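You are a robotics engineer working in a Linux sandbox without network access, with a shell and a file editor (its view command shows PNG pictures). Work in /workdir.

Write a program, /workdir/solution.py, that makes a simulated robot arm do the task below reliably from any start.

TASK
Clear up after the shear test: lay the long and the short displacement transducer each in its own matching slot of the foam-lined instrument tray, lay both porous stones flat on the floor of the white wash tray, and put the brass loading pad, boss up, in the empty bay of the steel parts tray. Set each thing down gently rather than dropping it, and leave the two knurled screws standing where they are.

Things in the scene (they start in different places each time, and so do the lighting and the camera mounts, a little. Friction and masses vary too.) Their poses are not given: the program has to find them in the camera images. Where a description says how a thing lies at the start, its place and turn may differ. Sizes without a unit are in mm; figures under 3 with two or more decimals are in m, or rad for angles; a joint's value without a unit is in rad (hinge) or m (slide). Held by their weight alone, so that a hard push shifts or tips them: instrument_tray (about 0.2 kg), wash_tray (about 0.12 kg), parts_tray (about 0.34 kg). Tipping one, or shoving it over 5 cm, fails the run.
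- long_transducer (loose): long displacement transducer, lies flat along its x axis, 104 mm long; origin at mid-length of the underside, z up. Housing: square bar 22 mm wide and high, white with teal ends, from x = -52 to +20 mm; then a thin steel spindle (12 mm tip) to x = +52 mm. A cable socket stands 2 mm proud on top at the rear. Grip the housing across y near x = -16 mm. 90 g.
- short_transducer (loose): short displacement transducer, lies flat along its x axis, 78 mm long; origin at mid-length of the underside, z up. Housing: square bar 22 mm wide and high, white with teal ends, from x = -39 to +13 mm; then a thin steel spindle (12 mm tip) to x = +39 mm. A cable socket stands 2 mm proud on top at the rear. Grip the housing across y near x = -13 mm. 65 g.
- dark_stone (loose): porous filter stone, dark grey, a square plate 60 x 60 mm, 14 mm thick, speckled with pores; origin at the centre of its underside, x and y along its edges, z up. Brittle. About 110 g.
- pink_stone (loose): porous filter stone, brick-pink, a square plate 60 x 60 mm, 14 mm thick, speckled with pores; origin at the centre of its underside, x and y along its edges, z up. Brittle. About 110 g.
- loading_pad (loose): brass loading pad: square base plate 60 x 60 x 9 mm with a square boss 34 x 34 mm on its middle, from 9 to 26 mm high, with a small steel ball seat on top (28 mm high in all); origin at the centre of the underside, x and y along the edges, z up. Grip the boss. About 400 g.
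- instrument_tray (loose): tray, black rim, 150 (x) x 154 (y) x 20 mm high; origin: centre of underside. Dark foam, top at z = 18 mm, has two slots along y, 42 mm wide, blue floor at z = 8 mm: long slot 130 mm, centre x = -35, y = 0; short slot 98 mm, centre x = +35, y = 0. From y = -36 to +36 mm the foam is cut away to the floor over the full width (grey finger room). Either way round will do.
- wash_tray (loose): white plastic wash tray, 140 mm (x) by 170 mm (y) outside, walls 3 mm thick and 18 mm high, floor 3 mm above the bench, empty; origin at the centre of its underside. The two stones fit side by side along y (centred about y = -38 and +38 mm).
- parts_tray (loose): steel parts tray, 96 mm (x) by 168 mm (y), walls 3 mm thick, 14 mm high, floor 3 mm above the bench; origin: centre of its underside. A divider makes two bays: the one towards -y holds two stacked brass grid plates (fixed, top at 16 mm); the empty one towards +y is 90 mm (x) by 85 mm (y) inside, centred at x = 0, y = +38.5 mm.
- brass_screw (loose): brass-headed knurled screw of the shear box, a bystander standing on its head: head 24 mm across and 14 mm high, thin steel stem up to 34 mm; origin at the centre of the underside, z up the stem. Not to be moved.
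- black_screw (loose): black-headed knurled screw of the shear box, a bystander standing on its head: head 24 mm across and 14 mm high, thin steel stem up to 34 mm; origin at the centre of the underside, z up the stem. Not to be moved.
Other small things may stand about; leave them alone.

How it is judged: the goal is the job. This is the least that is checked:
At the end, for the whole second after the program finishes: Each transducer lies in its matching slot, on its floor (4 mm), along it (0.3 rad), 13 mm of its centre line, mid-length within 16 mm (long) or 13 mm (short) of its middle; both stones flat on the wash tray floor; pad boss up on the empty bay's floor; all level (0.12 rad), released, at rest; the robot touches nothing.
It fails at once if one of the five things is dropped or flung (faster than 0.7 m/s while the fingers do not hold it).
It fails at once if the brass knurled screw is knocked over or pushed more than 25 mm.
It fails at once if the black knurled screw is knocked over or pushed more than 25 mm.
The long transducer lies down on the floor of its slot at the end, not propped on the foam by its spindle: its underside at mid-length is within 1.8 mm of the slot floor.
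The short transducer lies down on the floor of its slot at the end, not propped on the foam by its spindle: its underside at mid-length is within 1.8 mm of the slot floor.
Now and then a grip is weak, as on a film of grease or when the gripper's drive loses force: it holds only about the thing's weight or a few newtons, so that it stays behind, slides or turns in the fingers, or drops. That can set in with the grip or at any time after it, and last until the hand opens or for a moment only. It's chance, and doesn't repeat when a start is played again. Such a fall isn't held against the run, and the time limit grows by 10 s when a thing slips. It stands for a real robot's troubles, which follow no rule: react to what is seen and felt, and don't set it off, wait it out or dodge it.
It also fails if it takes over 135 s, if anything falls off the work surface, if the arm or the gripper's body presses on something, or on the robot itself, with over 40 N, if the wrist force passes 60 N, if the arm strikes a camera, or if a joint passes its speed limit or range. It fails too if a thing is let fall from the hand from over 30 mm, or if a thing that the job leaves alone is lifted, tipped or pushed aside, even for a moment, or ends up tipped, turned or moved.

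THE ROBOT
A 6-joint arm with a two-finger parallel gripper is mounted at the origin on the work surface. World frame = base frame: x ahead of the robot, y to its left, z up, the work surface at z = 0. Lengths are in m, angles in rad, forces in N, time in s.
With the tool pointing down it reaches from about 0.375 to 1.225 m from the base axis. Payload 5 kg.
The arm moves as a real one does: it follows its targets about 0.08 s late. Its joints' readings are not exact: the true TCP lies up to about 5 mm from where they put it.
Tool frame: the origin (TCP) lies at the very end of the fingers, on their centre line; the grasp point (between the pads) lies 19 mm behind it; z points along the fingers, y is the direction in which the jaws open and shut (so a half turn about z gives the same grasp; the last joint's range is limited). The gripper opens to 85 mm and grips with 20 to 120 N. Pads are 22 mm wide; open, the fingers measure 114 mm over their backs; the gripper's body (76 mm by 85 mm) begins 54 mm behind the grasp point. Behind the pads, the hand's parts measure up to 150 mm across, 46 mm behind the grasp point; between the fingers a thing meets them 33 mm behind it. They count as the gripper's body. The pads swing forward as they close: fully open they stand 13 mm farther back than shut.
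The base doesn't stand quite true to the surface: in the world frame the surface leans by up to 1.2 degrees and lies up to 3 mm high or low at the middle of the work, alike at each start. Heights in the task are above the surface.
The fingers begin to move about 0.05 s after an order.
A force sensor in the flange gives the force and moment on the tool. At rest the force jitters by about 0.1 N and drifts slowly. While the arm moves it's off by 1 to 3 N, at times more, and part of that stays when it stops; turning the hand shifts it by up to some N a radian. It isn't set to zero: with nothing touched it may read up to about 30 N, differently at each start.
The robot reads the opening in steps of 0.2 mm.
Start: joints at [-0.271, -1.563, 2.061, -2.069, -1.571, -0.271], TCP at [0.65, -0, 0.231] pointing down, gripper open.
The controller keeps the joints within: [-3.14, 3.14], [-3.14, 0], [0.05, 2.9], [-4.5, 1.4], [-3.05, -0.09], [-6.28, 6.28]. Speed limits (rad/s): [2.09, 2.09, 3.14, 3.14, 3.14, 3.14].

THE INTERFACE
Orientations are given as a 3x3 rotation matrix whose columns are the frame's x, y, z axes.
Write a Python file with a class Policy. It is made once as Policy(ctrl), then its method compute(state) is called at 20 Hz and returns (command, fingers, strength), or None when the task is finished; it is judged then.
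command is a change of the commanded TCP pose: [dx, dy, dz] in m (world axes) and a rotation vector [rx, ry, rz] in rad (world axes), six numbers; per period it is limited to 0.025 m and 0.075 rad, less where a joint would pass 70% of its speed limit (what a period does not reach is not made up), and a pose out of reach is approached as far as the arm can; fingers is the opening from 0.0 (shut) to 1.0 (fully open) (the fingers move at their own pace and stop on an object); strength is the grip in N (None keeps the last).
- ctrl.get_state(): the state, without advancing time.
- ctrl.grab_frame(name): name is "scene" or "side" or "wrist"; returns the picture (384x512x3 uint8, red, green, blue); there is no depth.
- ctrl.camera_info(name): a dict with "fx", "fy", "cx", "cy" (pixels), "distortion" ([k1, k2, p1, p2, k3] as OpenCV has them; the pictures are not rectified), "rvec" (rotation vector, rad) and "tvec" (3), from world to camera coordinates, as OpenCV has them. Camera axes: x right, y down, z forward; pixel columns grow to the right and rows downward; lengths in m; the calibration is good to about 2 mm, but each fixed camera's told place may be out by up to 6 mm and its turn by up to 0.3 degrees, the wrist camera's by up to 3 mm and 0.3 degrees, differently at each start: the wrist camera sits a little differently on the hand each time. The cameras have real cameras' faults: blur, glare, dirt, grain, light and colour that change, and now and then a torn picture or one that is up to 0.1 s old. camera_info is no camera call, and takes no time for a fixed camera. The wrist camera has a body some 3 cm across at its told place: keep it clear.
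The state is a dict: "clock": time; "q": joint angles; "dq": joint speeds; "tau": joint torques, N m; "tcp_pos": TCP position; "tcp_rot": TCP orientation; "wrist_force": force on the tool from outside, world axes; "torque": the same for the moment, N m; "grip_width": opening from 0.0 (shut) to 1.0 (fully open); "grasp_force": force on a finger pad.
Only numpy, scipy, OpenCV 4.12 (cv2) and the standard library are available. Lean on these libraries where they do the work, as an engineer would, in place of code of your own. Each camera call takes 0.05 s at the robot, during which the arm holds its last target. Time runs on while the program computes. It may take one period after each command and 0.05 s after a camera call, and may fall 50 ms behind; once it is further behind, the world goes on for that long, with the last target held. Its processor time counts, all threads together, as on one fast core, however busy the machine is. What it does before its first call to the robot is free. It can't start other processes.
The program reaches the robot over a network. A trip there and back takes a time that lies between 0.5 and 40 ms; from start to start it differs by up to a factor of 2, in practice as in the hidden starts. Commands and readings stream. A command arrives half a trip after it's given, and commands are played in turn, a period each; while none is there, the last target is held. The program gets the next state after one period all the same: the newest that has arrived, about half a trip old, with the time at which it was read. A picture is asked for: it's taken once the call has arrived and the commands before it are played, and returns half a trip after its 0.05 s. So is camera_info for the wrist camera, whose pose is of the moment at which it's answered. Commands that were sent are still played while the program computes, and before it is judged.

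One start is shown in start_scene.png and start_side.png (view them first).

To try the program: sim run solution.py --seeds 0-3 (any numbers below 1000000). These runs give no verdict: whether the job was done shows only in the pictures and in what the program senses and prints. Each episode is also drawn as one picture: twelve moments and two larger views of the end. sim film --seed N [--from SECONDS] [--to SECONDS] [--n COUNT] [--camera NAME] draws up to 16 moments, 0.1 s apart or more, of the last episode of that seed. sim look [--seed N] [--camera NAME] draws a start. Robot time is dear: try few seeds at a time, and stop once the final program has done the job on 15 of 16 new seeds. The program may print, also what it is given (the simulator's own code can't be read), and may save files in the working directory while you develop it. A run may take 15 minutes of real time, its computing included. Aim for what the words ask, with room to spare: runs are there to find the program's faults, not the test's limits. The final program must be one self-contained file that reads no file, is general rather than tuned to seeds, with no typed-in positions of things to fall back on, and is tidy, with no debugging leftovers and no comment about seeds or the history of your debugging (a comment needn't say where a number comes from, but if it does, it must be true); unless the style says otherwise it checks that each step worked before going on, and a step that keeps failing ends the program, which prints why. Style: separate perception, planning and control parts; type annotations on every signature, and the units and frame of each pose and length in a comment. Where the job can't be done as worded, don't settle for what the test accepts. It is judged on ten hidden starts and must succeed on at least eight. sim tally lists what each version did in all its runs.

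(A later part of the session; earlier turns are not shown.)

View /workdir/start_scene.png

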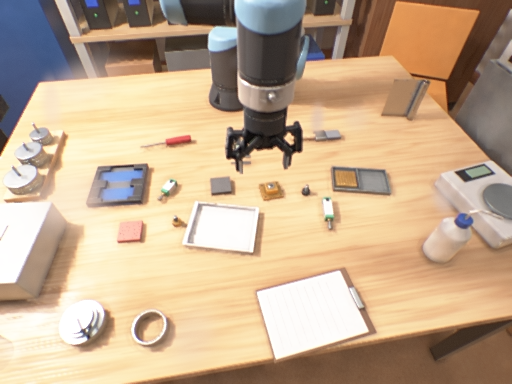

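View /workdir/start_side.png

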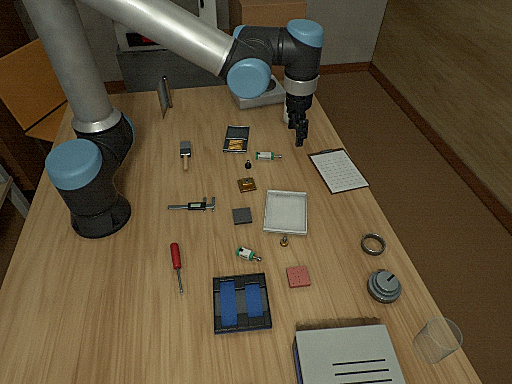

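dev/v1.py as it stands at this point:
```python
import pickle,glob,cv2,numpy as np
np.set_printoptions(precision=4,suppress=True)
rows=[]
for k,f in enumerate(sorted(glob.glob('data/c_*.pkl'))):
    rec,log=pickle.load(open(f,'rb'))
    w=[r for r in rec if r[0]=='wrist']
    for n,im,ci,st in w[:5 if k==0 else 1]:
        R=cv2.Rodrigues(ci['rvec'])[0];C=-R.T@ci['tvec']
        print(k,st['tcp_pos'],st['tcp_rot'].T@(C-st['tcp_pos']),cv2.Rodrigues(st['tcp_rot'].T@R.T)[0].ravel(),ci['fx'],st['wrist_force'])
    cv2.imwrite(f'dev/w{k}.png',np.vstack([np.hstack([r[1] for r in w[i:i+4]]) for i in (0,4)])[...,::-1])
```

```bash
cd /workdir; cat > dev/p0_head.py <<'E'
"""Clear up after the shear test: put two transducers, two stones and a pad into their trays.

The file has four parts: the shapes of things, perception, planning and control.

Lengths are in m, angles in rad, forces in N and times in s, unless a comment says mm or px.
A pose is a 4x4 matrix from a body's own frame to the world frame, unless a comment names
another frame. A thing's own frame has its origin in the middle of its underside, z up.
"""
from __future__ import annotations

import itertools
from dataclasses import dataclass, field
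from typing import Any, Callable, Generator, Iterable, Optional, Sequence

import cv2
import numpy as np
from scipy.spatial.transform import Rotation

Array = np.ndarray
MM = 1e-3  # m per mm

cv2.setNumThreads(1)


class StepFailed(Exception):
    """A step did not work and cannot be mended; the message says why."""


def make_pose(position: Sequence[float] = (0, 0, 0), rotvec: Sequence[float] = (0, 0, 0)) -> Array:
    """Pose from a position (m) and a rotation vector (rad), both in the parent frame."""
    pose = np.eye(4)
    pose[:3, :3] = cv2.Rodrigues(np.asarray(rotvec, float))[0]
    pose[:3, 3] = position
    return pose


def transform(pose: Array, points: Array) -> Array:
    """Points (..., 3; m) from a pose's own frame to its parent frame."""
    return points @ pose[:3, :3].T + pose[:3, 3]


def relative(frame: Array, pose: Array) -> Array:
    """A world pose, expressed in the frame of another world pose."""
    return np.linalg.inv(frame) @ pose


def yaw_of(pose: Array) -> float:
    """Heading (rad) of a pose's x axis about the z axis of its parent frame."""
    return float(np.arctan2(pose[1, 0], pose[0, 0]))


def wrap(angle: float, period: float = 2 * np.pi) -> float:
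    """The angle (rad) nearest to zero that differs from the given one by whole periods."""
    return (angle + period / 2) % period - period / 2


def ramp(value: Array, low: float, high: float) -> Array:
    """Soft threshold: 0 at `low`, 1 at `high`."""
    return np.clip((value - low) * (1 / (high - low)), 0, 1)


E
cat > dev/p1_shapes.py <<'E'
# ======================================================================================
# Shapes. The figures in this part are written in mm, in the thing's own frame.
# ======================================================================================

Rect = tuple[float, float, float, float]  # x from, x to, y from, y to (mm)
Box = tuple[float, float, float, float, float, float]  # a Rect, then z from, z to (mm)
Patch = tuple[str, float, Sequence[Rect]]  # colour, weight in the match, where it is sought

EDGE_SPACING = 3.0  # mm between the sample points on an edge
MAX_OPENING = 0.085  # m between the pads
PAD_HALF_WIDTH = 0.011  # m along tool x
FINGER_THICKNESS = 0.0145  # m along tool y


@dataclass(eq=False)
class Shape:
    """What a thing fills, which edges it shows and how it is coloured from above."""

    solids: Array  # (n, 3, 2): the x, y and z range of each box; m, own frame
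    edges: Array  # (n, 2, 3): point (m) and unit direction of each edge sample; own frame
    patches: Sequence[Patch] = ()
    patch_height: float = 0.011  # m above the underside at which the patches lie, roughly
    symmetry: float = 2 * np.pi  # smallest turn about z that leaves it alike (rad)

    @property
    def bounds(self) -> Array:
        """(3, 2): the x, y and z range of the whole shape; m, own frame."""
        return np.stack([self.solids[:, :, 0].min(0), self.solids[:, :, 1].max(0)], 1)


def square(half: float, x: float = 0, y: float = 0) -> Rect:
    """A square from its half width and its centre (mm)."""
    return x - half, x + half, y - half, y + half


def border(rect: Rect, gap: float, width: float) -> list[Rect]:
    """Four strips of a given width (mm) that surround a rectangle at a given gap (mm)."""
    x0, x1, y0, y1 = rect[0] - gap, rect[1] + gap, rect[2] - gap, rect[3] + gap
    return [(x0 - width, x0, y0 - width, y1 + width), (x1, x1 + width, y0 - width, y1 + width),
            (x0, x1, y0 - width, y0), (x0, x1, y1, y1 + width)]


def boxes(*specs: Box) -> Array:
    """Boxes given in mm, as `Shape.solids`."""
    return np.array(specs, float).reshape(-1, 3, 2) * MM


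def line(*corners: Sequence[float], spacing: float = EDGE_SPACING) -> Array:
    """Edge samples, as `Shape.edges`, along a chain of corners (mm)."""
    samples = []
    for start, end in zip(np.array(corners[:-1], float), np.array(corners[1:], float)):
        length = np.linalg.norm(end - start)
        count = max(1, round(length / spacing))
        samples += [((start + (end - start) * (i + 0.5) / count) * MM, (end - start) / length)
                    for i in range(count)]
    return np.array(samples)


def outline(rect: Rect, z: float, spacing: float = EDGE_SPACING) -> Array:
    """Edge samples round a level rectangle at height z (mm)."""
    x0, x1, y0, y1 = rect
    return line((x0, y0, z), (x1, y0, z), (x1, y1, z), (x0, y1, z), (x0, y0, z), spacing=spacing)


def circle(radius: float, z: float, count: int, x: float = 0, y: float = 0) -> Array:
    """Edge samples round a level circle (mm)."""
    angles = np.linspace(0, 2 * np.pi, count + 1)
    return line(*[(x + radius * np.cos(a), y + radius * np.sin(a), z) for a in angles], spacing=radius * 7)


def transducer_shape(half_length: float, front: float) -> Shape:
    """A transducer whose housing runs from -half_length to `front` along x (mm)."""
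    rear = -half_length
    housing, socket = (rear, front, -11, 11), square(5, rear + 10)
    tip, rod = (half_length - 9, half_length, -6, 6), (front + 5, half_length - 9, -3, 3)
    caps = [(rear, rear + 7, -11, 11), (front - 8, front, -11, 11)]
    body = (rear + 16, front - 9, -9, 9)
    return Shape(
        boxes((*housing, 0, 22), (front, half_length, -3, 3, 8, 14)),
        np.vstack([outline(housing, 22, 2), outline(housing, 0), outline(socket, 24, 2), outline(tip, 11, 2),
                   line((front - 8, -11, 22), (front - 8, 11, 22), spacing=1.5),
                   *[line((rod[0], y, 11), (rod[1], y, 11), spacing=2) for y in rod[2:]]]),
        [("teal", 0.35, caps[:1]), ("teal", 0.35, caps[1:]), ("grey", 0.2, [body]), ("teal", -0.3, [body]),
         ("wood", -0.1, [tip, rod]), ("teal", -0.3, border(housing, 5, 6))],
        patch_height=0.019)


def stone_shape(colour: str) -> Shape:
    """A porous stone of a given colour class."""
    plate = square(30)
    return Shape(boxes((*plate, 0, 14)), np.vstack([outline(plate, 14, 2), outline(plate, 0)]),
                 [(colour, 1, [plate]), (colour, -1, border(plate, 3, 9))], symmetry=np.pi / 2)


def pad_shape() -> Shape:
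    """The loading pad: plate with four holes, boss and ball seat."""
    plate, boss = square(30), square(17)
    holes = [circle(2.5, 9, 6, x, y) for x in (-22, 22) for y in (-22, 22)]
    return Shape(
        boxes((*plate, 0, 9), (*boss, 9, 26)),
        np.vstack([outline(plate, 9), outline(plate, 0), outline(boss, 26), outline(boss, 9),
                   circle(9, 28, 28), *holes]),
        [("brass", 0.9, border(square(12), 0, 18)), ("grey", 0.2, [square(7)]), ("brass", -0.2, [square(7)]),
         ("brass", -0.6, border(plate, 3, 9)), ("grey", -0.5, border(plate, 3, 9))],
        symmetry=np.pi / 2)


def screw_shape(colour: str) -> Shape:
    """A knurled screw that stands on its head, which is of a given colour class."""
    return Shape(boxes((*square(12), 0, 14), (*square(4), 14, 34)),
                 np.vstack([circle(12, 14, 24), circle(12, 0, 12), circle(4, 34, 12)]),
                 [(colour, 0.7, [square(10)]), ("wood", -0.3, [square(10)]), ("wood", 1, border(square(12), 6, 8)),
                  ("any", -0.7, [square(10)])], symmetry=0)


def tray_walls(outer: Rect, floor: float, height: float) -> list[Box]:
    """Floor and 3 mm walls of a tray (mm)."""
    return [(*outer, 0, floor)] + [(*strip, 0, height) for strip in border(outer, -3, 3)]


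def wash_tray_shape() -> Shape:
    """The white wash tray."""
    outer, inner = (-70, 70, -85, 85), (-67, 67, -82, 82)
    return Shape(
        boxes(*tray_walls(outer, 3, 18)),
        np.vstack([outline(outer, 18, 5), outline(inner, 18, 5), outline(outer, 0, 8), outline(inner, 3, 8)]),
        [("grey", 0.6, [outer]), ("pale", 0.4, [outer]), ("grey", -1, border(outer, 4, 12))], symmetry=np.pi)


def parts_tray_shape() -> Shape:
    """The steel parts tray with its divider and grid plates."""
    outer, bay, other_bay, plates = (-48, 48, -84, 84), (-45, 45, -4, 81), (-45, 45, -81, -7), square(30, 0, -44)
    return Shape(
        boxes(*tray_walls(outer, 3, 14), (-45, 45, -7, -4, 0, 14), (*plates, 0, 16)),
        np.vstack([outline(outer, 14, 4), outline(bay, 14, 5), outline(other_bay, 14, 5), outline(outer, 0, 8),
                   outline(plates, 16, 4)]),
        [("grey", 0.35, [bay]), ("brass", 0.35, [plates]), ("grey", 0.3, border(outer, -9, 9)),
         ("grey", -0.6, border(outer, 4, 12))])


def instrument_tray_shape() -> Shape:
    """The foam-lined instrument tray with its two blue slots."""
    outer, slots = (-75, 75, -77, 77), [(-56, -14, -65, 65), (14, 56, -49, 49)]
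    foam = [(x0, x1, y0, 74) for x0, x1, y0 in
            [(-72, -56, 36), (-56, -14, 65), (-14, 14, 36), (14, 56, 49), (56, 72, 36)]]
    foam += [(x0, x1, -y1, -y0) for x0, x1, y0, y1 in foam]
    return Shape(
        boxes(*tray_walls(outer, 8, 20), *[(*block, 0, 18) for block in foam]),
        np.vstack([outline(outer, 20, 4), outline(outer, 0, 6), *[outline(slot, 8, 4) for slot in slots]]),
        [("blue", 0.7, slots), ("blue", -1, foam), ("dark", 0.3, foam), ("dark", -0.3, border(outer, 4, 12))])


def pad_setback(opening: float) -> float:
    """How far (m) the fingertips stand behind the TCP at a given opening (m); they swing on an arc."""
    link, offset = 0.057, 0.0054
    return float(link - np.sqrt(link ** 2 - (opening / 2 - offset) ** 2))


def hand_shape(opening: float) -> Shape:
    """The hand in the tool frame at a given opening (m): padded solids, and the fingertips' edges."""
    y, z = opening / 2 / MM, -pad_setback(opening) / MM
    solids, edges = [(-39, 39, -44, 44, -100, -72)], []
    for side in (-1, 1):
        solids += [(-13, 13, *sorted((side * (y - 2), side * (y + 15))), z - 45, z + 2),
                   (-21, 21, *sorted((side * max(y - 14, 0), side * 78)), z - 75, z - 38)]
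        edges += [line((11, side * (y + 7), z), (11, side * y, z), spacing=0.5),
                  line((10, side * y, z), (-11, side * y, z), (-11, side * y, z - 25), spacing=1.5)]
    return Shape(boxes(*solids), np.vstack(edges))


SHAPES = {
    "instrument_tray": instrument_tray_shape(),
    "wash_tray": wash_tray_shape(),
    "parts_tray": parts_tray_shape(),
    "long_transducer": transducer_shape(52, 20),
    "short_transducer": transducer_shape(39, 13),
    "pink_stone": stone_shape("pink"),
    "loading_pad": pad_shape(),
    "dark_stone": stone_shape("slate"),
    "black_screw": screw_shape("dark"),
    "brass_screw": screw_shape("brass"),
}


E
cat > dev/p2_perc.py <<'E'
# ======================================================================================
# Perception
# ======================================================================================

WORK_AREA = np.array([[0.28, 0.92], [-0.57, 0.57]])  # world x and y range that is searched (m)
MAP_CELL = 0.003  # side of a cell of the top-down maps (m)
COLOURS = ("any", "wood", "grey", "pale", "slate", "dark", "teal", "blue", "pink", "brass")
WOOD_CHROMA = np.array([0.21, -0.30])  # log(red / green), log(blue / green) of the bench, roughly


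@dataclass(eq=False)
class View:
    """One undistorted wrist picture."""

    picture: Array  # (rows, columns, 3): log of red, green and blue
    matrix: Array  # 3x3 pinhole matrix (px)
    camera: Array  # camera pose, world frame
    tool: Array  # TCP pose, world frame
    clear: Array = field(init=False)  # 1 where nothing of the robot hides the scene

    def __post_init__(self) -> None:
        self.clear = np.zeros(self.picture.shape[:2], np.uint8)
        self.clear[4:-4, 4:-4] = 1

    def project(self, points: Array) -> Array:
        """Column and row (px) of world points (m)."""
        pixels = (points - self.camera[:3, 3]) @ (self.camera[:3, :3] @ self.matrix.T)
        return pixels[..., :2] / np.maximum(pixels[..., 2:], 1e-3)

    def hide(self, shape: Shape, pose: Array) -> None:
        """Marks what a shape at a world pose covers as not to be used."""
        for solid in shape.solids:
            corners = self.project(transform(pose, np.array(list(itertools.product(*solid)))))
            cv2.fillConvexPoly(self.clear, cv2.convexHull(corners.round().astype(np.int32)), 0)

    def is_clear(self, pixels: Array) -> Array:
        """Whether each pixel (column, row) is inside the picture and not hidden."""
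        column, row = np.clip(pixels, 0, np.array(self.clear.shape[::-1]) - 1).astype(int).T
        return self.clear[row, column] > 0


def make_view(frame: Array, info: dict[str, Any], tool: Array) -> View:
    """A view from a raw frame, the camera's told calibration and the TCP pose (world frame)."""
    matrix = np.array([[info["fx"], 0, info["cx"]], [0, info["fy"], info["cy"]], [0, 0, 1]])
    straight = cv2.undistort(frame, matrix, np.asarray(info["distortion"]))
    picture = np.log(cv2.GaussianBlur(straight.astype(np.float32), (0, 0), 0.7) + 10)
    return View(picture, matrix, np.linalg.inv(make_pose(info["tvec"], info["rvec"])), tool)


def sample(image: Array, pixels: Array) -> Array:
    """Image values at a two-dimensional array of pixels (column, row), interpolated."""
    return cv2.remap(image, pixels.astype(np.float32), None, cv2.INTER_LINEAR, borderMode=cv2.BORDER_REPLICATE)


# ---- Finding things by colour --------------------------------------------------------

def balance_to_wood(view: View) -> Array:
    """Per pixel: red and blue chroma and brightness, all logarithmic and relative to the bench's."""
    red, green, blue = cv2.split(view.picture)
    features = cv2.merge([red - green, blue - green, green])
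    coarse, usable = features[::4, ::4], view.clear[::4, ::4] > 0
    chroma = WOOD_CHROMA
    for tolerance in (0.2, 0.12, 0.08):
        wood = usable & (np.linalg.norm(coarse[..., :2] - chroma, axis=2) < tolerance)
        if wood.sum() < 100:
            return features - np.float32([*chroma, np.median(green)])
        chroma = np.median(coarse[wood][:, :2], axis=0)
    weight = np.float32(wood) + 1e-3
    level = np.where(wood, coarse[..., 2], np.median(coarse[wood][:, 2]))
    level = cv2.blur(level * weight, (41, 41)) / cv2.blur(weight, (41, 41))
    features[..., :2] -= np.float32(chroma)
    features[..., 2] -= cv2.resize(level, green.shape[::-1])
    return features


def colour_classes(features: Array) -> Array:
    """Membership (0 to 1) of each class in COLOURS, from the output of `balance_to_wood`."""
    red, blue, light = cv2.split(features)
    is_blue = ramp(blue, 0.42, 0.6) * ramp(-red, 0.25, 0.4)
    teal = ramp(-red, 0.26, 0.42) * ramp(blue, 0.42, 0.28)
    pink = ramp(0.83 * red + 0.55 * blue, 0.11, 0.2) * ramp(red, 0.02, 0.1) * ramp(light, -1.5, -1.0)
    brass = ramp(-blue - red, 0.08, 0.2) * ramp(red, -0.3, -0.2)
    plain = 1 - np.maximum.reduce([is_blue, teal, pink, brass])
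    grey = plain * ramp(0.83 * blue - 0.55 * red, 0.14, 0.26)
    dark = plain * np.maximum(grey * ramp(light, -0.2, -0.6), ramp(light, -1.0, -1.4))
    wood = np.clip(plain - np.maximum(grey, dark), 0, 1)
    return np.stack([np.ones_like(red), wood, grey, grey * ramp(light, -0.3, 0.0), grey * ramp(light, 0.3, 0.0),
                     dark, teal, is_blue, pink, brass])


@dataclass
class Bench:
    """The work surface: z = height + slope . (x, y), in the world frame (m)."""

    height: float = 0.0
    slope: Array = field(default_factory=lambda: np.zeros(2))

    def z(self, xy: Array) -> Array:
        """World z (m) of the surface at world x, y (m)."""
        return self.height + xy @ self.slope

    def pose(self, xy: Array, yaw: float = 0.0, lift: float = 0.0) -> Array:
        """World pose that lies parallel to the surface, `lift` (m) above it at world x, y (m)."""
        lean = (self.slope[1], -self.slope[0], 0)
        return make_pose((*xy, self.z(xy) + lift), lean) @ make_pose(rotvec=(0, 0, yaw))

    @staticmethod
    def through(points: Array) -> Bench:
        """The plane through world points (m) that are on the surface; outliers count little."""
        design, weights = np.c_[np.ones(len(points)), points[:, :2]], np.ones(len(points))
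        for _ in range(6):
            terms = np.linalg.lstsq(design * weights[:, None], points[:, 2] * weights, rcond=None)[0]
            weights = 1 / np.hypot(1, (design @ terms - points[:, 2]) / 0.001)
        return Bench(terms[0], terms[1:])


class ColourMap:
    """Colour classes seen from straight above, merged from several views."""

    def __init__(self, views: Sequence[View], bench: Bench, lift: float, area: Array) -> None:
        """`lift` (m above the bench) is the height that is in focus; `area` is as WORK_AREA."""
        axes = [np.arange(low, high, MAP_CELL) for low, high in area]
        self.xy = np.stack(np.meshgrid(*axes, indexing="ij"), -1)  # world x, y of each cell (m)
        points = np.dstack([self.xy, bench.z(self.xy) + lift])
        total = np.zeros((len(COLOURS), *points.shape[:2]), np.float32)
        for view in views:
            pixels, rays = view.project(points), view.camera[:3, 3] - points
            steepness = rays[..., 2] ** 2 / np.einsum("ijk,ijk->ij", rays, rays)
            weight = np.float32(sample(view.clear, pixels) * steepness ** 5)
            total += weight * colour_classes(sample(balance_to_wood(view), pixels))
        self.classes = dict(zip(COLOURS, total / (total[0] + 1e-9)))

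    def covered_by(self, shape: Shape, pose: Array, margin: float) -> Array:
        """The cells under a shape at a world pose, its outline grown by `margin` (m)."""
        local = (self.xy - pose[:2, 3]) @ pose[:2, :2]
        low, high = shape.bounds[:2].T
        return ((local > low - margin) & (local < high + margin)).all(-1)

    def match(self, shape: Shape, allowed: Array, count: int) -> list[tuple[float, Array, float]]:
        """Best places for a shape among the allowed cells: score (1 is ideal), world x, y (m), yaw (rad)."""
        yaws = np.arange(0, max(shape.symmetry - 1e-6, 1e-6), np.pi / 18)
        scores = np.array([sum(cv2.filter2D(self.classes[colour], -1, kernel, borderType=cv2.BORDER_CONSTANT)
                               for colour, kernel in patch_kernels(shape, yaw).items()) for yaw in yaws])
        best, found = np.where(allowed, scores.max(0), -1.0), []
        for _ in range(count):
            cell = np.unravel_index(best.argmax(), best.shape)
            found.append((float(best[cell]), self.xy[cell], float(yaws[scores[(slice(None), *cell)].argmax()])))
            best[np.linalg.norm(self.xy - self.xy[cell], axis=2) < 0.025] = -1
        return found


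def patch_kernels(shape: Shape, yaw: float) -> dict[str, Array]:
    """For each colour class, the filter that scores a shape turned by `yaw` (rad) on a ColourMap."""
    reach = max(np.hypot(max(map(abs, r[:2])), max(map(abs, r[2:]))) for _, _, rects in shape.patches for r in rects)
    cell = MAP_CELL / MM
    steps = np.arange(-int(reach / cell) - 1, int(reach / cell) + 2, dtype=np.float32) * cell
    x = steps[:, None] * np.cos(yaw) + steps * np.sin(yaw)  # mm, own frame
    y = steps * np.cos(yaw) - steps[:, None] * np.sin(yaw)
    kernels: dict[str, Array] = {}
    for colour, weight, rects in shape.patches:
        area = sum(ramp(np.minimum(np.minimum(x - x0, x1 - x), np.minimum(y - y0, y1 - y)), -cell / 2, cell / 2)
                   for x0, x1, y0, y1 in rects)
        kernels[colour] = kernels.get(colour, 0) + np.float32(weight * area / area.sum())
    return kernels


# ---- Fitting a shape's edges ---------------------------------------------------------

# A freedom is a way in which a pose may move: a shift and a turn (6 numbers, own frame), and how
# far (m or rad) it is searched to either side.
Freedom = tuple[Array, float]
ALONG_X, ALONG_Y, ALONG_Z, ABOUT_X, ABOUT_Y, ABOUT_Z = np.eye(6)


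@dataclass
class Fit:
    """A pose found in pictures."""

    pose: Array  # world frame
    support: float  # 0 to 1: how well the visible edges lie on edges in the pictures


def unobstructed(solids: Array, eye: Array, points: Array) -> Array:
    """Whether each point can be seen from `eye` past the solids (all in one frame, m)."""
    shrunk = solids + np.array([0.3, -0.3]) * MM
    crossings = (shrunk - points[:, None, :, None]) / (eye - points + 1e-12)[:, None, :, None]
    enter, leave = crossings.min(3).max(2), crossings.max(3).min(2)
    return ~((enter < leave) & (leave > 0)).any(1)


def edge_profiles(shape: Shape, pose: Array, views: Sequence[View], motions: Array,
                  reach: int) -> tuple[Array, Array]:
    """Edge strength (0 to 1) across each visible edge sample, from -reach to +reach px in half pixels,
    and how fast (px per m or rad) each sample moves across its edge with each motion."""
    profiles, rates = [np.zeros((0, 4 * reach + 1), np.float32)], [np.zeros((0, len(motions)))]
    offsets = np.arange(-2 * reach - 1, 2 * reach + 2) / 2
    for view in views:
        eye = relative(pose, view.camera)[:3, 3]
        edges = shape.edges[view.is_clear(view.project(transform(pose, shape.edges[:, 0])))]
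        points, directions = edges[unobstructed(shape.solids, eye, edges[:, 0])].transpose(1, 0, 2)
        if len(points) == 0:
            continue
        velocities = motions[:, None, :3] + np.cross(motions[:, None, 3:], points)
        pixels = view.project(transform(pose, points))
        moved = (view.project(transform(pose, points + 1e-5 * np.vstack([[directions], velocities]))) - pixels) / 1e-5
        along = moved[0] / np.linalg.norm(moved[0], axis=1, keepdims=True)
        across = along[:, ::-1] * (1, -1)
        track = pixels[:, None] + offsets[:, None] * across[:, None]
        values = sum(sample(view.picture, track + shift * along[:, None]) for shift in (-1.2, 0, 1.2)) / 3
        step = values[:, 2:] - values[:, :-2]
        brightness = step.mean(2)
        strength = np.sqrt(brightness ** 2 + 6 * ((step - brightness[..., None]) ** 2).sum(2))
        profiles.append(strength / (strength + 0.12))
        rates.append(np.einsum("knc,nc->nk", moved[1:], across))
    return np.vstack(profiles), np.vstack(rates)


def displaced(pose: Array, motion: Array) -> Array:
    """A pose after a small shift and turn (6 numbers; m and rad, own frame)."""
    return pose @ make_pose(motion[:3], motion[3:])


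def search_edges(shape: Shape, pose: Array, views: Sequence[View], freedoms: Sequence[Freedom]) -> Array:
    """The world pose, on a grid over the freedoms, whose edges best meet the pictures' edges."""
    reach = 30
    motions = np.array([motion for motion, _ in freedoms])
    profiles, rates = edge_profiles(shape, pose, views, motions, reach)
    if len(profiles) < 10:
        return pose
    thin = 1 + len(profiles) // 300
    profiles, rates = cv2.blur(profiles[::thin], (3, 1)), np.float32(rates[::thin])
    spans = np.array([span for _, span in freedoms])
    counts = np.clip(np.ceil(spans * np.percentile(np.abs(rates), 90, axis=0) / 1.5), 1, 12).astype(int)
    grid = np.stack(np.meshgrid(*[np.linspace(-s, s, 2 * n + 1) for s, n in zip(spans, counts)]), -1)
    grid = grid.reshape(-1, len(spans))
    index = np.clip(2 * (rates @ np.float32(grid.T) + reach) + 0.5, 0, 4 * reach).astype(np.intp)
    return displaced(pose, grid[np.take_along_axis(profiles, index, 1).sum(0).argmax()] @ motions)


def refine_edges(shape: Shape, pose: Array, views: Sequence[View], motions: Sequence[Array]) -> Fit:
    """Pulls a nearly right world pose onto the pictures' edges, by weighted least squares."""
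    reach, basis = 5, np.array(motions)
    offsets = np.arange(-2 * reach, 2 * reach + 1) / 2  # px
    damping = np.diag(np.where(basis[:, :3].any(1), 1 / 0.004, 1 / 0.1) ** 2)
    for widths in ((1.5,) * 5, (1.0,) * 6):
        profiles, rates = edge_profiles(shape, pose, views, basis, reach)
        if len(profiles) < 10:
            return Fit(pose, 0.0)
        amounts = np.zeros(len(basis))
        for width in widths:
            residuals = offsets - (rates @ amounts)[:, None]
            pull = profiles ** 4 * np.exp(-0.5 * (residuals / width) ** 2)
            weights = pull.sum(1) / (pull.sum(1) + 0.1)
            errors = (pull * residuals).sum(1) / (pull.sum(1) + 1e-9)
            amounts += 1.5 * np.linalg.solve((rates.T * weights) @ rates + damping, rates.T @ (weights * errors))
        pose = displaced(pose, amounts @ basis)
    on_edge = np.where(np.abs(residuals) < 0.8, profiles, 0).max(1)
    return Fit(pose, float(ramp(on_edge, 0.25, 0.55).mean()))


def fit_resting(shape: Shape, pose: Array, views: Sequence[View], slack: float, turn: float) -> Fit:
    """Fits a thing that stands level, within `slack` (m) and `turn` (rad) of a world pose.

    The steepest view fixes the line of sight; all views together fix the distance along it."""
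    def steepness(view: View) -> float:
        ray = view.camera[:3, 3] - pose[:3, 3]
        return view.is_clear(view.project(transform(pose, shape.edges[:, 0]))).mean() * ray[2] / np.linalg.norm(ray)

    ranked = sorted(views, key=steepness, reverse=True)
    views = ranked[:1] + [view for view in ranked[1:4] if steepness(view) > 0.4]
    pose = search_edges(shape, pose, views[:1], [(ALONG_X, slack), (ALONG_Y, slack), (ABOUT_Z, turn)])
    if len(views) > 1:
        pose = refine_edges(shape, pose, views[:1], [ALONG_X, ALONG_Y, ABOUT_Z]).pose
        sight = relative(pose, views[0].camera)[:3, 3]
        pose = search_edges(shape, pose, views, [(np.r_[sight / sight[2], 0, 0, 0], 0.015)])
    return refine_edges(shape, pose, views, [ALONG_X, ALONG_Y, ALONG_Z, ABOUT_Z])


def mount_error(views: Sequence[View]) -> Array:
    """The camera's true place minus its told place (m, tool frame), from the open fingertips."""
    first = views[0]
    blend = View(np.log(np.mean([np.exp(view.picture) for view in views], axis=0)), first.matrix, first.camera,
                 first.tool)
    tips = Shape(boxes((0, 1, 0, 1, 500, 501)), hand_shape(MAX_OPENING).edges)
    pose = search_edges(tips, first.tool, [blend], [(ALONG_X, 0.005), (ALONG_Y, 0.005), (ALONG_Z, 0.003)])
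    fit = refine_edges(tips, pose, [blend], [ALONG_X, ALONG_Y, ALONG_Z])
    return -relative(first.tool, fit.pose)[:3, 3] if fit.support > 0.5 else np.zeros(3)


def find(shape: Shape, colours: ColourMap, allowed: Array, views: Sequence[View], bench: Bench) -> Optional[Fit]:
    """The best match for a shape by colour and edges together, or None if nothing is like it."""
    matches = colours.match(shape, allowed, 3)
    best, best_score = None, 0.8
    for score, xy, yaw in matches:
        if score < max(0.2, matches[0][0] - 0.25):
            break
        guesses = [bench.pose(xy, yaw)]
        if shape.symmetry > np.pi:  # also try it end for end, about the middle of its first solid
            middle = 2 * shape.solids[0, 0].mean()
            guesses.append(guesses[0] @ make_pose((middle, 0, 0), (0, 0, np.pi)))
        for guess in guesses:
            fit = fit_resting(shape, guess, views, 0.009, 0.16)
            if DBG: print('   ', round(score, 2), round(fit.support, 2), fit.pose[:3, 3].round(4), round(yaw_of(fit.pose), 2), xy, yaw)
            if score + fit.support > best_score:
                best, best_score = fit, score + fit.support
    return best

DBG = False
E
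cat > dev/t1.py <<'E'
import pickle,glob,cv2,numpy as np,time,sys
exec(''.join(open(f'dev/{n}.py').read() for n in('p0_head','p1_shapes','p2_perc')))
DBG=True
np.set_printoptions(precision=4,suppress=True,linewidth=200)
def draw(v,fits,sc=2):
    im=cv2.resize(np.clip(np.exp(v.picture)-10,0,255).astype(np.uint8),None,fx=sc,fy=sc,interpolation=cv2.INTER_CUBIC)
    im[cv2.resize(v.clear,None,fx=sc,fy=sc)==0,2]=120
    for n,p in fits.items():
        s=SHAPES[n];P=s.edges[:,0];P=P[unobstructed(s.solids,relative(p,v.camera)[:3,3],P)]
        for u in v.project(transform(p,P)):
            if abs(u).max()<1000: cv2.circle(im,tuple(((u+.5)*sc-.5).round().astype(int).tolist()),1 if sc>2 else 0,(255,0,255),-1)
    return im
for k,f in enumerate(sorted(glob.glob('data/c_*.pkl'))):
    rec,log=pickle.load(open(f,'rb'))
    V=[]
    for n,im,ci,st in rec:
        if n!='wrist':continue
        T=np.eye(4);T[:3,:3]=st['tcp_rot'];T[:3,3]=st['tcp_pos'];V.append(make_view(im,ci,T))
    e=mount_error(V[:4]);print('mount',e*1e3)
    for v in V: v.camera[:3,3]+=v.tool[:3,:3]@e; v.hide(hand_shape(.085),v.tool)
    t=time.time();b=Bench();S=V[:4]
    maps={h:ColourMap(S,b,h,WORK_AREA) for h in(.011,.019)};print(time.time()-t)
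    c=maps[.011].classes
    cv2.imwrite(f'dev/c{k}.png',np.vstack([np.hstack([c[n] for n in COLOURS[i:i+5]]) for i in(0,5)])*255)
    al=np.ones(c['any'].shape,bool);fits={}
    for n,s in SHAPES.items():
        print(n);r=find(s,maps[s.patch_height],al,S,b)
        if r: fits[n]=r.pose; al&=~maps[.011].covered_by(s,r.pose,.008)
    b=Bench.through(np.array([p[:3,3] for p in fits.values()]));print(b,b.z(np.array([.6,0])),time.time()-t)
    for n,p in fits.items():
        print(n,round((p[2,3]-b.z(p[:2,3]))*1e3,1),end=': ')
        for v in V[4:]:
            s=SHAPES[n]
            if v.is_clear(v.project(transform(p,s.edges[:,0]))).mean()>.9:
                r=fit_resting(s,b.pose(p[:2,3],yaw_of(p)),[v],.008,.1);print(((r.pose-b.pose(p[:2,3]))[:3,3]*1e3).round(1),round(yaw_of(r.pose)-yaw_of(p),3),round(r.support,2),end=' | ')
        print()
    ims=[draw(v,fits) for v in V[4:]]
    cv2.imwrite(f'dev/f{k}.png',np.vstack([np.hstack(ims[:2]),np.hstack(ims[2:])])[...,::-1])
cv2.imwrite('dev/m.png',np.vstack([cv2.imread(f'dev/c{k}.png') for k in (0,1,2,4)]))
E
OMP_NUM_THREADS=1 python3 dev/t1.py
```

```text
mount [-0.2521 -0.2176  3.7608]
0.08173584938049316
instrument_tray
    0.79 0.98 [ 0.464   0.2652 -0.0079] 0.06 [0.469 0.264] 0.0
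    0.79 0.84 [ 0.4661  0.2595 -0.0017] -3.09 [0.469 0.264] 0.0
wash_tray
    0.89 0.9 [ 0.6419 -0.1032  0.0027] 0.13 [ 0.64  -0.099] 0.17453292519943295
parts_tray
    0.89 1.0 [ 0.4893 -0.3902 -0.0003] 0.26 [ 0.487 -0.39 ] 0.3490658503988659
    0.89 0.79 [ 0.4895 -0.3899  0.0022] -2.88 [ 0.487 -0.39 ] 0.3490658503988659
long_transducer
    0.71 0.96 [ 0.5805  0.0421 -0.0037] 0.42 [0.583 0.039] 0.3490658503988659
    0.71 0.81 [ 0.5528  0.0297 -0.0035] -2.72 [0.583 0.039] 0.3490658503988659
    0.68 0.81 [ 0.5528  0.0297 -0.0035] -2.72 [0.553 0.027] 3.665191429188092
    0.68 0.96 [ 0.5805  0.0421 -0.0037] 0.42 [0.553 0.027] 3.665191429188092
short_transducer
    0.71 0.87 [ 0.4297 -0.1023  0.0056] -1.36 [ 0.43  -0.102] 5.061454830783555
    0.71 0.72 [ 0.4251 -0.074   0.0062] 1.76 [ 0.43  -0.102] 5.061454830783555
    0.66 0.75 [ 0.4208 -0.0805 -0.0015] 1.78 [ 0.421 -0.078] 2.0943951023931953
    0.66 0.9 [ 0.427  -0.1036  0.0006] -1.32 [ 0.421 -0.078] 2.0943951023931953
pink_stone
    0.95 0.94 [ 0.6389  0.2897 -0.0063] 0.26 [0.64  0.288] 0.17453292519943295
loading_pad
    0.72 0.99 [ 0.467   0.1069 -0.0053] 1.34 [0.466 0.108] 1.2217304763960306
dark_stone
    0.94 0.98 [ 0.6225 -0.2635 -0.0011] 1.4 [ 0.622 -0.264] 1.3962634015954636
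black_screw
    0.79 1.0 [ 0.5345 -0.1757 -0.0034] -0.16 [ 0.535 -0.177] 0.0
    0.6 0.0 [0.412 0.129 0.   ] 0.0 [0.412 0.129] 0.0
    0.59 0.0 [ 0.772 -0.279  0.   ] 0.0 [ 0.772 -0.279] 0.0
brass_screw
    0.6 0.0 [0.412 0.129 0.   ] 0.0 [0.412 0.129] 0.0
    0.59 0.0 [ 0.772 -0.279  0.   ] 0.0 [ 0.772 -0.279] 0.0
    0.59 0.0 [0.772 0.276 0.   ] 0.0 [0.772 0.276] 0.0
Bench(height=np.float64(-0.00814112054248111), slope=array([ 0.0075, -0.0102])) -0.003611410917988023 1.7990643978118896
instrument_tray -0.6: 
wash_tray 4.9: [ 1.3 -4.   1.6] -0.001 0.81 | 
parts_tray 0.2: 
long_transducer 0.4: 
short_transducer 9.4: 
pink_stone -0.0: [ 0.1  1.4 -4.1] -0.004 0.96 | 
loading_pad 0.4: 
dark_stone -0.3: [ 0.6  0.1 -2.5] -0.004 1.0 | 
black_screw -1.1: [ 0.2 -1.5 -1.1] -0.1 1.0 | [ 0.1  0.1 -1.4] -0.1 1.0 | 
mount [ 2.1297 -0.4364  2.4552]
0.07640290260314941
instrument_tray
    0.26 0.4 [ 0.4372 -0.2249 -0.0019] -2.87 [ 0.445 -0.231] 3.316125578789226
    0.26 0.37 [ 0.4371 -0.2245 -0.0027] 0.28 [ 0.445 -0.231] 3.316125578789226
    0.25 0.8 [ 0.3712 -0.2406 -0.0072] 0.25 [ 0.379 -0.243] 0.17453292519943295
    0.25 0.81 [ 0.3708 -0.2406 -0.008 ] -2.9 [ 0.379 -0.243] 0.17453292519943295
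    0.21 0.24 [ 0.4586 -0.2503  0.0031] 2.73 [ 0.454 -0.255] 2.792526803190927
    0.21 0.24 [ 0.4531 -0.2454 -0.0114] -0.37 [ 0.454 -0.255] 2.792526803190927
wash_tray
    0.73 0.73 [ 0.6692 -0.0513  0.0003] 2.91 [ 0.67  -0.042] 2.96705972839036
    0.67 0.64 [ 0.6678 -0.0613  0.0001] 2.91 [ 0.664 -0.069] 2.96705972839036
    0.57 0.57 [ 0.6727 -0.0361  0.0026] 2.92 [ 0.676 -0.015] 2.96705972839036
parts_tray
    0.28 0.21 [ 0.6353 -0.1242 -0.0111] -0.05 [ 0.634 -0.141] 0.0
    0.28 0.19 [ 0.632  -0.1454 -0.0017] -3.13 [ 0.634 -0.141] 0.0
    0.28 0.24 [ 0.6667  0.0411 -0.0023] 2.91 [0.673 0.045] 2.792526803190927
    0.28 0.29 [ 0.6695  0.0516 -0.001 ] -0.23 [0.673 0.045] 2.792526803190927
    0.27 0.21 [ 0.6678 -0.1503 -0.0109] -0.29 [ 0.661 -0.147] 5.93411945678072
    0.27 0.26 [ 0.6689 -0.1447  0.0028] 2.89 [ 0.661 -0.147] 5.93411945678072
long_transducer
    0.69 0.88 [ 0.4352  0.1267 -0.0057] 2.29 [0.436 0.129] 2.2689280275926285
    0.69 0.96 [ 0.4543  0.1051 -0.0055] -0.85 [0.436 0.129] 2.2689280275926285
    0.62 0.96 [ 0.4543  0.1051 -0.0055] -0.85 [0.457 0.105] 5.410520681182422
    0.62 0.88 [ 0.4352  0.1267 -0.0057] 2.29 [0.457 0.105] 5.410520681182422
short_transducer
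    0.68 0.93 [ 0.6666  0.1737 -0.0047] -1.76 [0.667 0.174] 4.537856055185257
    0.68 0.7 [ 0.671   0.1972 -0.0063] 1.39 [0.667 0.174] 4.537856055185257
    0.57 0.7 [ 0.671   0.1972 -0.0063] 1.39 [0.67  0.201] 1.3962634015954636
    0.57 0.93 [ 0.6666  0.1737 -0.0047] -1.76 [0.67  0.201] 1.3962634015954636
pink_stone
    0.96 0.85 [ 0.6793 -0.2288  0.0007] 0.42 [ 0.679 -0.228] 0.3490658503988659
loading_pad
    0.27 0.93 [ 0.5637 -0.2464  0.0005] 1.13 [ 0.562 -0.246] 1.2217304763960306
dark_stone
    0.93 0.97 [ 0.5141 -0.0703 -0.0026] 0.95 [ 0.517 -0.069] 0.8726646259971648
black_screw
    0.82 0.99 [ 0.5962 -0.1833 -0.0034] -0.16 [ 0.595 -0.186] 0.0
    0.6 0.0 [ 0.775 -0.279  0.   ] 0.0 [ 0.775 -0.279] 0.0
    0.59 0.0 [0.775 0.276 0.   ] 0.0 [0.775 0.276] 0.0
brass_screw
    0.6 0.0 [ 0.775 -0.279  0.   ] 0.0 [ 0.775 -0.279] 0.0
    0.59 0.0 [0.775 0.276 0.   ] 0.0 [0.775 0.276] 0.0
    0.58 0.0 [ 0.43  -0.408  0.   ] 0.0 [ 0.43  -0.408] 0.0
Bench(height=np.float64(-0.01634573149732735), slope=array([ 0.0244, -0.0028])) -0.0017019434686813325 2.147393226623535
instrument_tray -1.3: 
wash_tray 0.2: [ 1.  -0.9  1.7] -0.007 0.64 | 
long_transducer 0.0: 
short_transducer -4.2: [  0.1   1.  -11.7] -0.004 0.95 | 
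pink_stone -0.2: 
loading_pad 2.4: [ 0.2  0.7 -1. ] -0.001 0.93 | 
dark_stone 1.0: 
black_screw -2.2: [ 9.7  9.6 21.9] -0.1 1.0 | [ 1.9 -2.6  6.2] -0.1 0.95 | 
mount [-0.4741 -0.1797  0.2685]
0.07583451271057129
instrument_tray
    0.91 1.0 [ 0.5273 -0.3394 -0.0028] 0.01 [ 0.526 -0.339] 0.0
    0.91 0.92 [ 0.5273 -0.3394 -0.003 ] -3.13 [ 0.526 -0.339] 0.0
wash_tray
    0.9 0.88 [ 0.575   0.0742 -0.0004] 0.02 [0.574 0.072] 0.0
parts_tray
    0.31 0.35 [ 0.6214 -0.168  -0.0076] 1.74 [ 0.625 -0.183] 1.7453292519943295
    0.31 0.32 [ 0.6145 -0.1709 -0.0072] -1.39 [ 0.625 -0.183] 1.7453292519943295
    0.3 0.42 [ 0.6825 -0.2328 -0.0101] -3.13 [ 0.676 -0.219] 3.316125578789226
    0.3 0.4 [ 0.6832 -0.2348 -0.0179] 0.01 [ 0.676 -0.219] 3.316125578789226
    0.3 0.31 [ 0.7169 -0.1889 -0.0159] -1.4 [ 0.712 -0.168] 4.886921905584122
    0.3 0.29 [ 0.7218 -0.1588 -0.0084] 1.58 [ 0.712 -0.168] 4.886921905584122
long_transducer
    0.41 0.9 [ 0.418   0.2354 -0.0265] 2.84 [0.424 0.24 ] 2.792526803190927
    0.41 0.97 [ 0.4514  0.2293 -0.0069] -0.31 [0.424 0.24 ] 2.792526803190927
    0.38 0.97 [ 0.4514  0.2293 -0.0069] -0.31 [0.454 0.231] 5.93411945678072
    0.38 0.91 [ 0.4178  0.2355 -0.027 ] 2.84 [0.454 0.231] 5.93411945678072
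    0.35 0.4 [0.4982 0.2166 0.0097] 2.56 [0.484 0.219] 2.792526803190927
    0.35 0.57 [ 0.5124  0.2125 -0.0036] -0.27 [0.484 0.219] 2.792526803190927
short_transducer
    0.73 0.96 [ 0.6731  0.2003 -0.0061] -1.22 [0.673 0.201] 5.061454830783555
    0.73 0.77 [ 0.6646  0.2233 -0.0059] 1.93 [0.673 0.201] 5.061454830783555
    0.66 0.77 [ 0.6646  0.2233 -0.0059] 1.93 [0.664 0.225] 1.9198621771937625
    0.66 0.96 [ 0.6731  0.2003 -0.0061] -1.22 [0.664 0.225] 1.9198621771937625
pink_stone
    0.95 0.88 [ 0.5017 -0.1634 -0.0017] 0.03 [ 0.502 -0.162] 0.0
loading_pad
    0.91 0.97 [ 0.6681 -0.1778  0.0001] 0.15 [ 0.667 -0.177] 0.17453292519943295
dark_stone
    0.9 1.0 [ 0.4239 -0.0603 -0.0085] 1.21 [ 0.427 -0.057] 1.2217304763960306
black_screw
    0.66 0.99 [ 0.5938 -0.2206 -0.0025] -0.16 [ 0.595 -0.219] 0.0
    0.63 0.0 [ 0.421 -0.129  0.   ] 0.0 [ 0.421 -0.129] 0.0
    0.59 0.0 [ 0.772 -0.282  0.   ] 0.0 [ 0.772 -0.282] 0.0
brass_screw
    0.63 0.0 [ 0.421 -0.129  0.   ] 0.0 [ 0.421 -0.129] 0.0
    0.63 0.95 [ 0.5545  0.1956 -0.0158] -0.16 [0.559 0.195] 0.0
    0.59 0.0 [ 0.772 -0.282  0.   ] 0.0 [ 0.772 -0.282] 0.0
Bench(height=np.float64(-0.01902387538302618), slope=array([ 0.0235, -0.0125])) -0.004920058824708327 2.080301523208618
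instrument_tray -0.4: 
wash_tray 6.0: 
long_transducer 4.3: 
short_transducer -0.4: [ 0.7  1.  -5.9] -0.004 0.96 | 
pink_stone 3.5: 
loading_pad 1.2: [ 0.3 -1.7 -3. ] 0.014 0.96 | 
dark_stone -0.1: 
black_screw -0.2: [4.7 4.5 9.5] -0.1 1.0 | [ 0.6 -1.   3.5] -0.1 1.0 | 
brass_screw -7.4: [ 3.7  6.3 13.7] -0.1 0.98 | [2.  0.3 3. ] -0.1 0.99 | 
mount [-2.0614 -0.785   1.3203]
0.07602930068969727
instrument_tray
    0.41 0.99 [ 0.4167 -0.2587 -0.0002] 0.22 [ 0.421 -0.258] 0.17453292519943295
    0.41 0.87 [ 0.4148 -0.2587 -0.0061] -2.92 [ 0.421 -0.258] 0.17453292519943295
    0.37 0.46 [ 0.4799 -0.2448 -0.0022] -2.91 [ 0.487 -0.246] 3.316125578789226
    0.37 0.42 [ 0.4798 -0.2448 -0.0034] 0.23 [ 0.487 -0.246] 3.316125578789226
    0.27 0.81 [ 0.4207 -0.2613  0.0072] -2.92 [ 0.439 -0.276] 3.665191429188092
    0.27 0.99 [ 0.417  -0.2586  0.0001] 0.22 [ 0.439 -0.276] 3.665191429188092
wash_tray
    0.38 0.61 [ 0.6198  0.0128 -0.0035] -0.02 [0.628 0.012] 0.0
    0.38 0.59 [ 0.6641  0.0114 -0.0057] -0.04 [0.655 0.012] 0.0
    0.31 0.58 [ 0.6059  0.0276 -0.0014] 1.54 [0.601 0.03 ] 1.5707963267948966
parts_tray
    0.33 0.68 [ 0.6376 -0.0765 -0.0042] 3.09 [ 0.637 -0.081] 3.141592653589793
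    0.33 0.53 [ 0.6377 -0.0768 -0.0119] -0.06 [ 0.637 -0.081] 3.141592653589793
    0.32 0.51 [ 0.6436  0.0877 -0.0032] 3.13 [0.64  0.108] 3.141592653589793
    0.32 0.48 [0.6443 0.0944 0.0043] -0.02 [0.64  0.108] 3.141592653589793
    0.32 0.58 [ 0.4177 -0.1321 -0.0036] -2.96 [ 0.43  -0.138] 3.141592653589793
    0.32 0.58 [ 0.4183 -0.1322 -0.0016] 0.18 [ 0.43  -0.138] 3.141592653589793
long_transducer
    0.32 0.45 [ 0.5211  0.0426 -0.0049] 1.26 [0.526 0.042] 1.3962634015954636
    0.32 0.31 [ 0.512   0.0036 -0.0046] -1.82 [0.526 0.042] 1.3962634015954636
    0.32 0.35 [ 0.5617 -0.1145 -0.0024] 0.08 [ 0.562 -0.111] 6.1086523819801535
    0.32 0.24 [ 0.5307 -0.1015 -0.0021] 2.89 [ 0.562 -0.111] 6.1086523819801535
    0.3 0.72 [ 0.527   0.0745 -0.0044] -1.66 [0.526 0.075] 4.71238898038469
    0.3 0.66 [ 0.5266  0.0979 -0.0129] 1.48 [0.526 0.075] 4.71238898038469
short_transducer
    0.3 0.36 [ 0.5677 -0.1144 -0.0081] -0.07 [ 0.568 -0.114] 0.0
    0.3 0.24 [ 0.5372 -0.1111 -0.0003] 3.07 [ 0.568 -0.114] 0.0
    0.22 0.24 [ 0.537  -0.1108 -0.0008] 3.06 [ 0.544 -0.105] 2.96705972839036
    0.22 0.36 [ 0.5679 -0.1137 -0.0074] -0.09 [ 0.544 -0.105] 2.96705972839036
    0.21 0.3 [0.5437 0.1351 0.0019] 1.2 [0.538 0.135] 1.3962634015954636
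    0.21 0.43 [0.5361 0.1047 0.0078] -1.63 [0.538 0.135] 1.3962634015954636
pink_stone
    0.94 0.89 [ 0.5268  0.3369 -0.0088] 0.74 [0.529 0.333] 0.6981317007977318
loading_pad
    0.44 0.88 [ 0.421  -0.1179 -0.0168] 0.92 [ 0.424 -0.111] 1.2217304763960306
    0.35 1.0 [ 0.4269 -0.102  -0.001 ] 0.81 [ 0.439 -0.09 ] 1.0471975511965976
    0.22 0.35 [ 0.4481 -0.0789 -0.0074] 0.82 [ 0.457 -0.072] 0.8726646259971648
dark_stone
    0.93 1.0 [ 0.5598 -0.1902 -0.0015] 1.23 [ 0.559 -0.189] 1.2217304763960306
black_screw
    0.73 1.0 [ 0.6847 -0.2116 -0.0019] -0.16 [ 0.685 -0.213] 0.0
    0.62 0.0 [0.427 0.126 0.   ] 0.0 [0.427 0.126] 0.0
    0.59 0.0 [0.769 0.279 0.   ] 0.0 [0.769 0.279] 0.0
brass_screw
    0.71 0.99 [ 0.555   0.1994 -0.0069] -0.16 [0.559 0.198] 0.0
    0.62 0.0 [0.427 0.126 0.   ] 0.0 [0.427 0.126] 0.0
    0.59 0.0 [0.769 0.279 0.   ] 0.0 [0.769 0.279] 0.0
Bench(height=np.float64(-0.00039139629768283744), slope=array([-0.0066, -0.0137])) -0.004336305987045949 2.1722822189331055
instrument_tray -0.6: 
wash_tray 1.1: 
parts_tray -0.7: [-0.6  1.6 -2.5] 0.022 0.65 | 
long_transducer 0.4: 
pink_stone -0.4: [-1.3  0.5 -5.6] 0.003 0.92 | 
loading_pad 0.8: 
dark_stone -0.1: [-2.1 -2.2 -5.1] 0.002 0.99 | [-0.8  2.3 -6.2] 0.013 0.98 | 
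black_screw 0.1: 
brass_screw -0.1: [ 3.3  8.2 19.4] -0.1 1.0 | [-0.2  0.1 -0.4] -0.1 0.98 | 
mount [-0.064  -1.0106  4.9155]
0.07750177383422852
instrument_tray
wash_tray
    0.91 0.76 [0.6167 0.0504 0.0005] -0.02 [0.616 0.048] 0.0
parts_tray
    0.91 0.98 [ 0.5367 -0.3219 -0.0008] 0.23 [ 0.535 -0.321] 0.17453292519943295
    0.91 0.75 [ 0.5365 -0.3216  0.0007] -2.91 [ 0.535 -0.321] 0.17453292519943295
long_transducer
    0.66 0.88 [ 0.5608 -0.1698 -0.0011] 0.28 [ 0.562 -0.168] 0.3490658503988659
    0.66 0.72 [ 0.5316 -0.178  -0.0006] -2.87 [ 0.562 -0.168] 0.3490658503988659
    0.61 0.72 [ 0.5316 -0.178  -0.0006] -2.87 [ 0.532 -0.18 ] 3.490658503988659
    0.61 0.88 [ 0.5608 -0.1698 -0.0011] 0.28 [ 0.532 -0.18 ] 3.490658503988659
short_transducer
    0.67 0.94 [ 0.5533  0.2116 -0.0064] -0.93 [0.556 0.213] 5.410520681182422
    0.67 0.79 [ 0.5389  0.2306 -0.0067] 2.22 [0.556 0.213] 5.410520681182422
    0.64 0.79 [ 0.5389  0.2306 -0.0067] 2.22 [0.538 0.231] 2.2689280275926285
    0.64 0.94 [ 0.5533  0.2116 -0.0063] -0.93 [0.538 0.231] 2.2689280275926285
pink_stone
    0.95 0.82 [ 0.4629 -0.1104 -0.0032] 0.14 [ 0.466 -0.111] 0.17453292519943295
loading_pad
dark_stone
    0.89 0.87 [ 0.5177  0.3344 -0.0082] 0.78 [0.523 0.333] 0.8726646259971648
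black_screw
    0.64 1.0 [ 0.4567  0.1639 -0.008 ] -0.16 [0.46  0.162] 0.0
    0.63 0.0 [ 0.406 -0.129  0.   ] 0.0 [ 0.406 -0.129] 0.0
    0.59 0.0 [0.406 0.129 0.   ] 0.0 [0.406 0.129] 0.0
brass_screw
    0.63 0.0 [ 0.406 -0.129  0.   ] 0.0 [ 0.406 -0.129] 0.0
    0.59 0.0 [0.406 0.129 0.   ] 0.0 [0.406 0.129] 0.0
    0.59 0.0 [0.772 0.276 0.   ] 0.0 [0.772 0.276] 0.0
Bench(height=np.float64(-0.0178692774581657), slope=array([ 0.0261, -0.0116])) -0.002184476030449408 1.7266864776611328
wash_tray 2.9: 
parts_tray -0.7: 
long_transducer 0.2: [-1.3 -2.8 -6.3] 0.005 0.97 | [ 0.1  2.  -4.8] 0.0 0.96 | 
short_transducer -0.5: [  0.1  -3.2 -10.5] -0.001 0.93 | [-3.   1.6 -8.9] 0.008 0.95 | 
pink_stone 1.3: 
dark_stone 0.1: [ 0.3  0.2 -4.4] 0.008 0.72 | 
black_screw -0.2: 
[ WARN:0@0.373] global loadsave.cpp:1063 imwrite_ Unsupported depth image for selected encoder is fallbacked to CV_8U.
```

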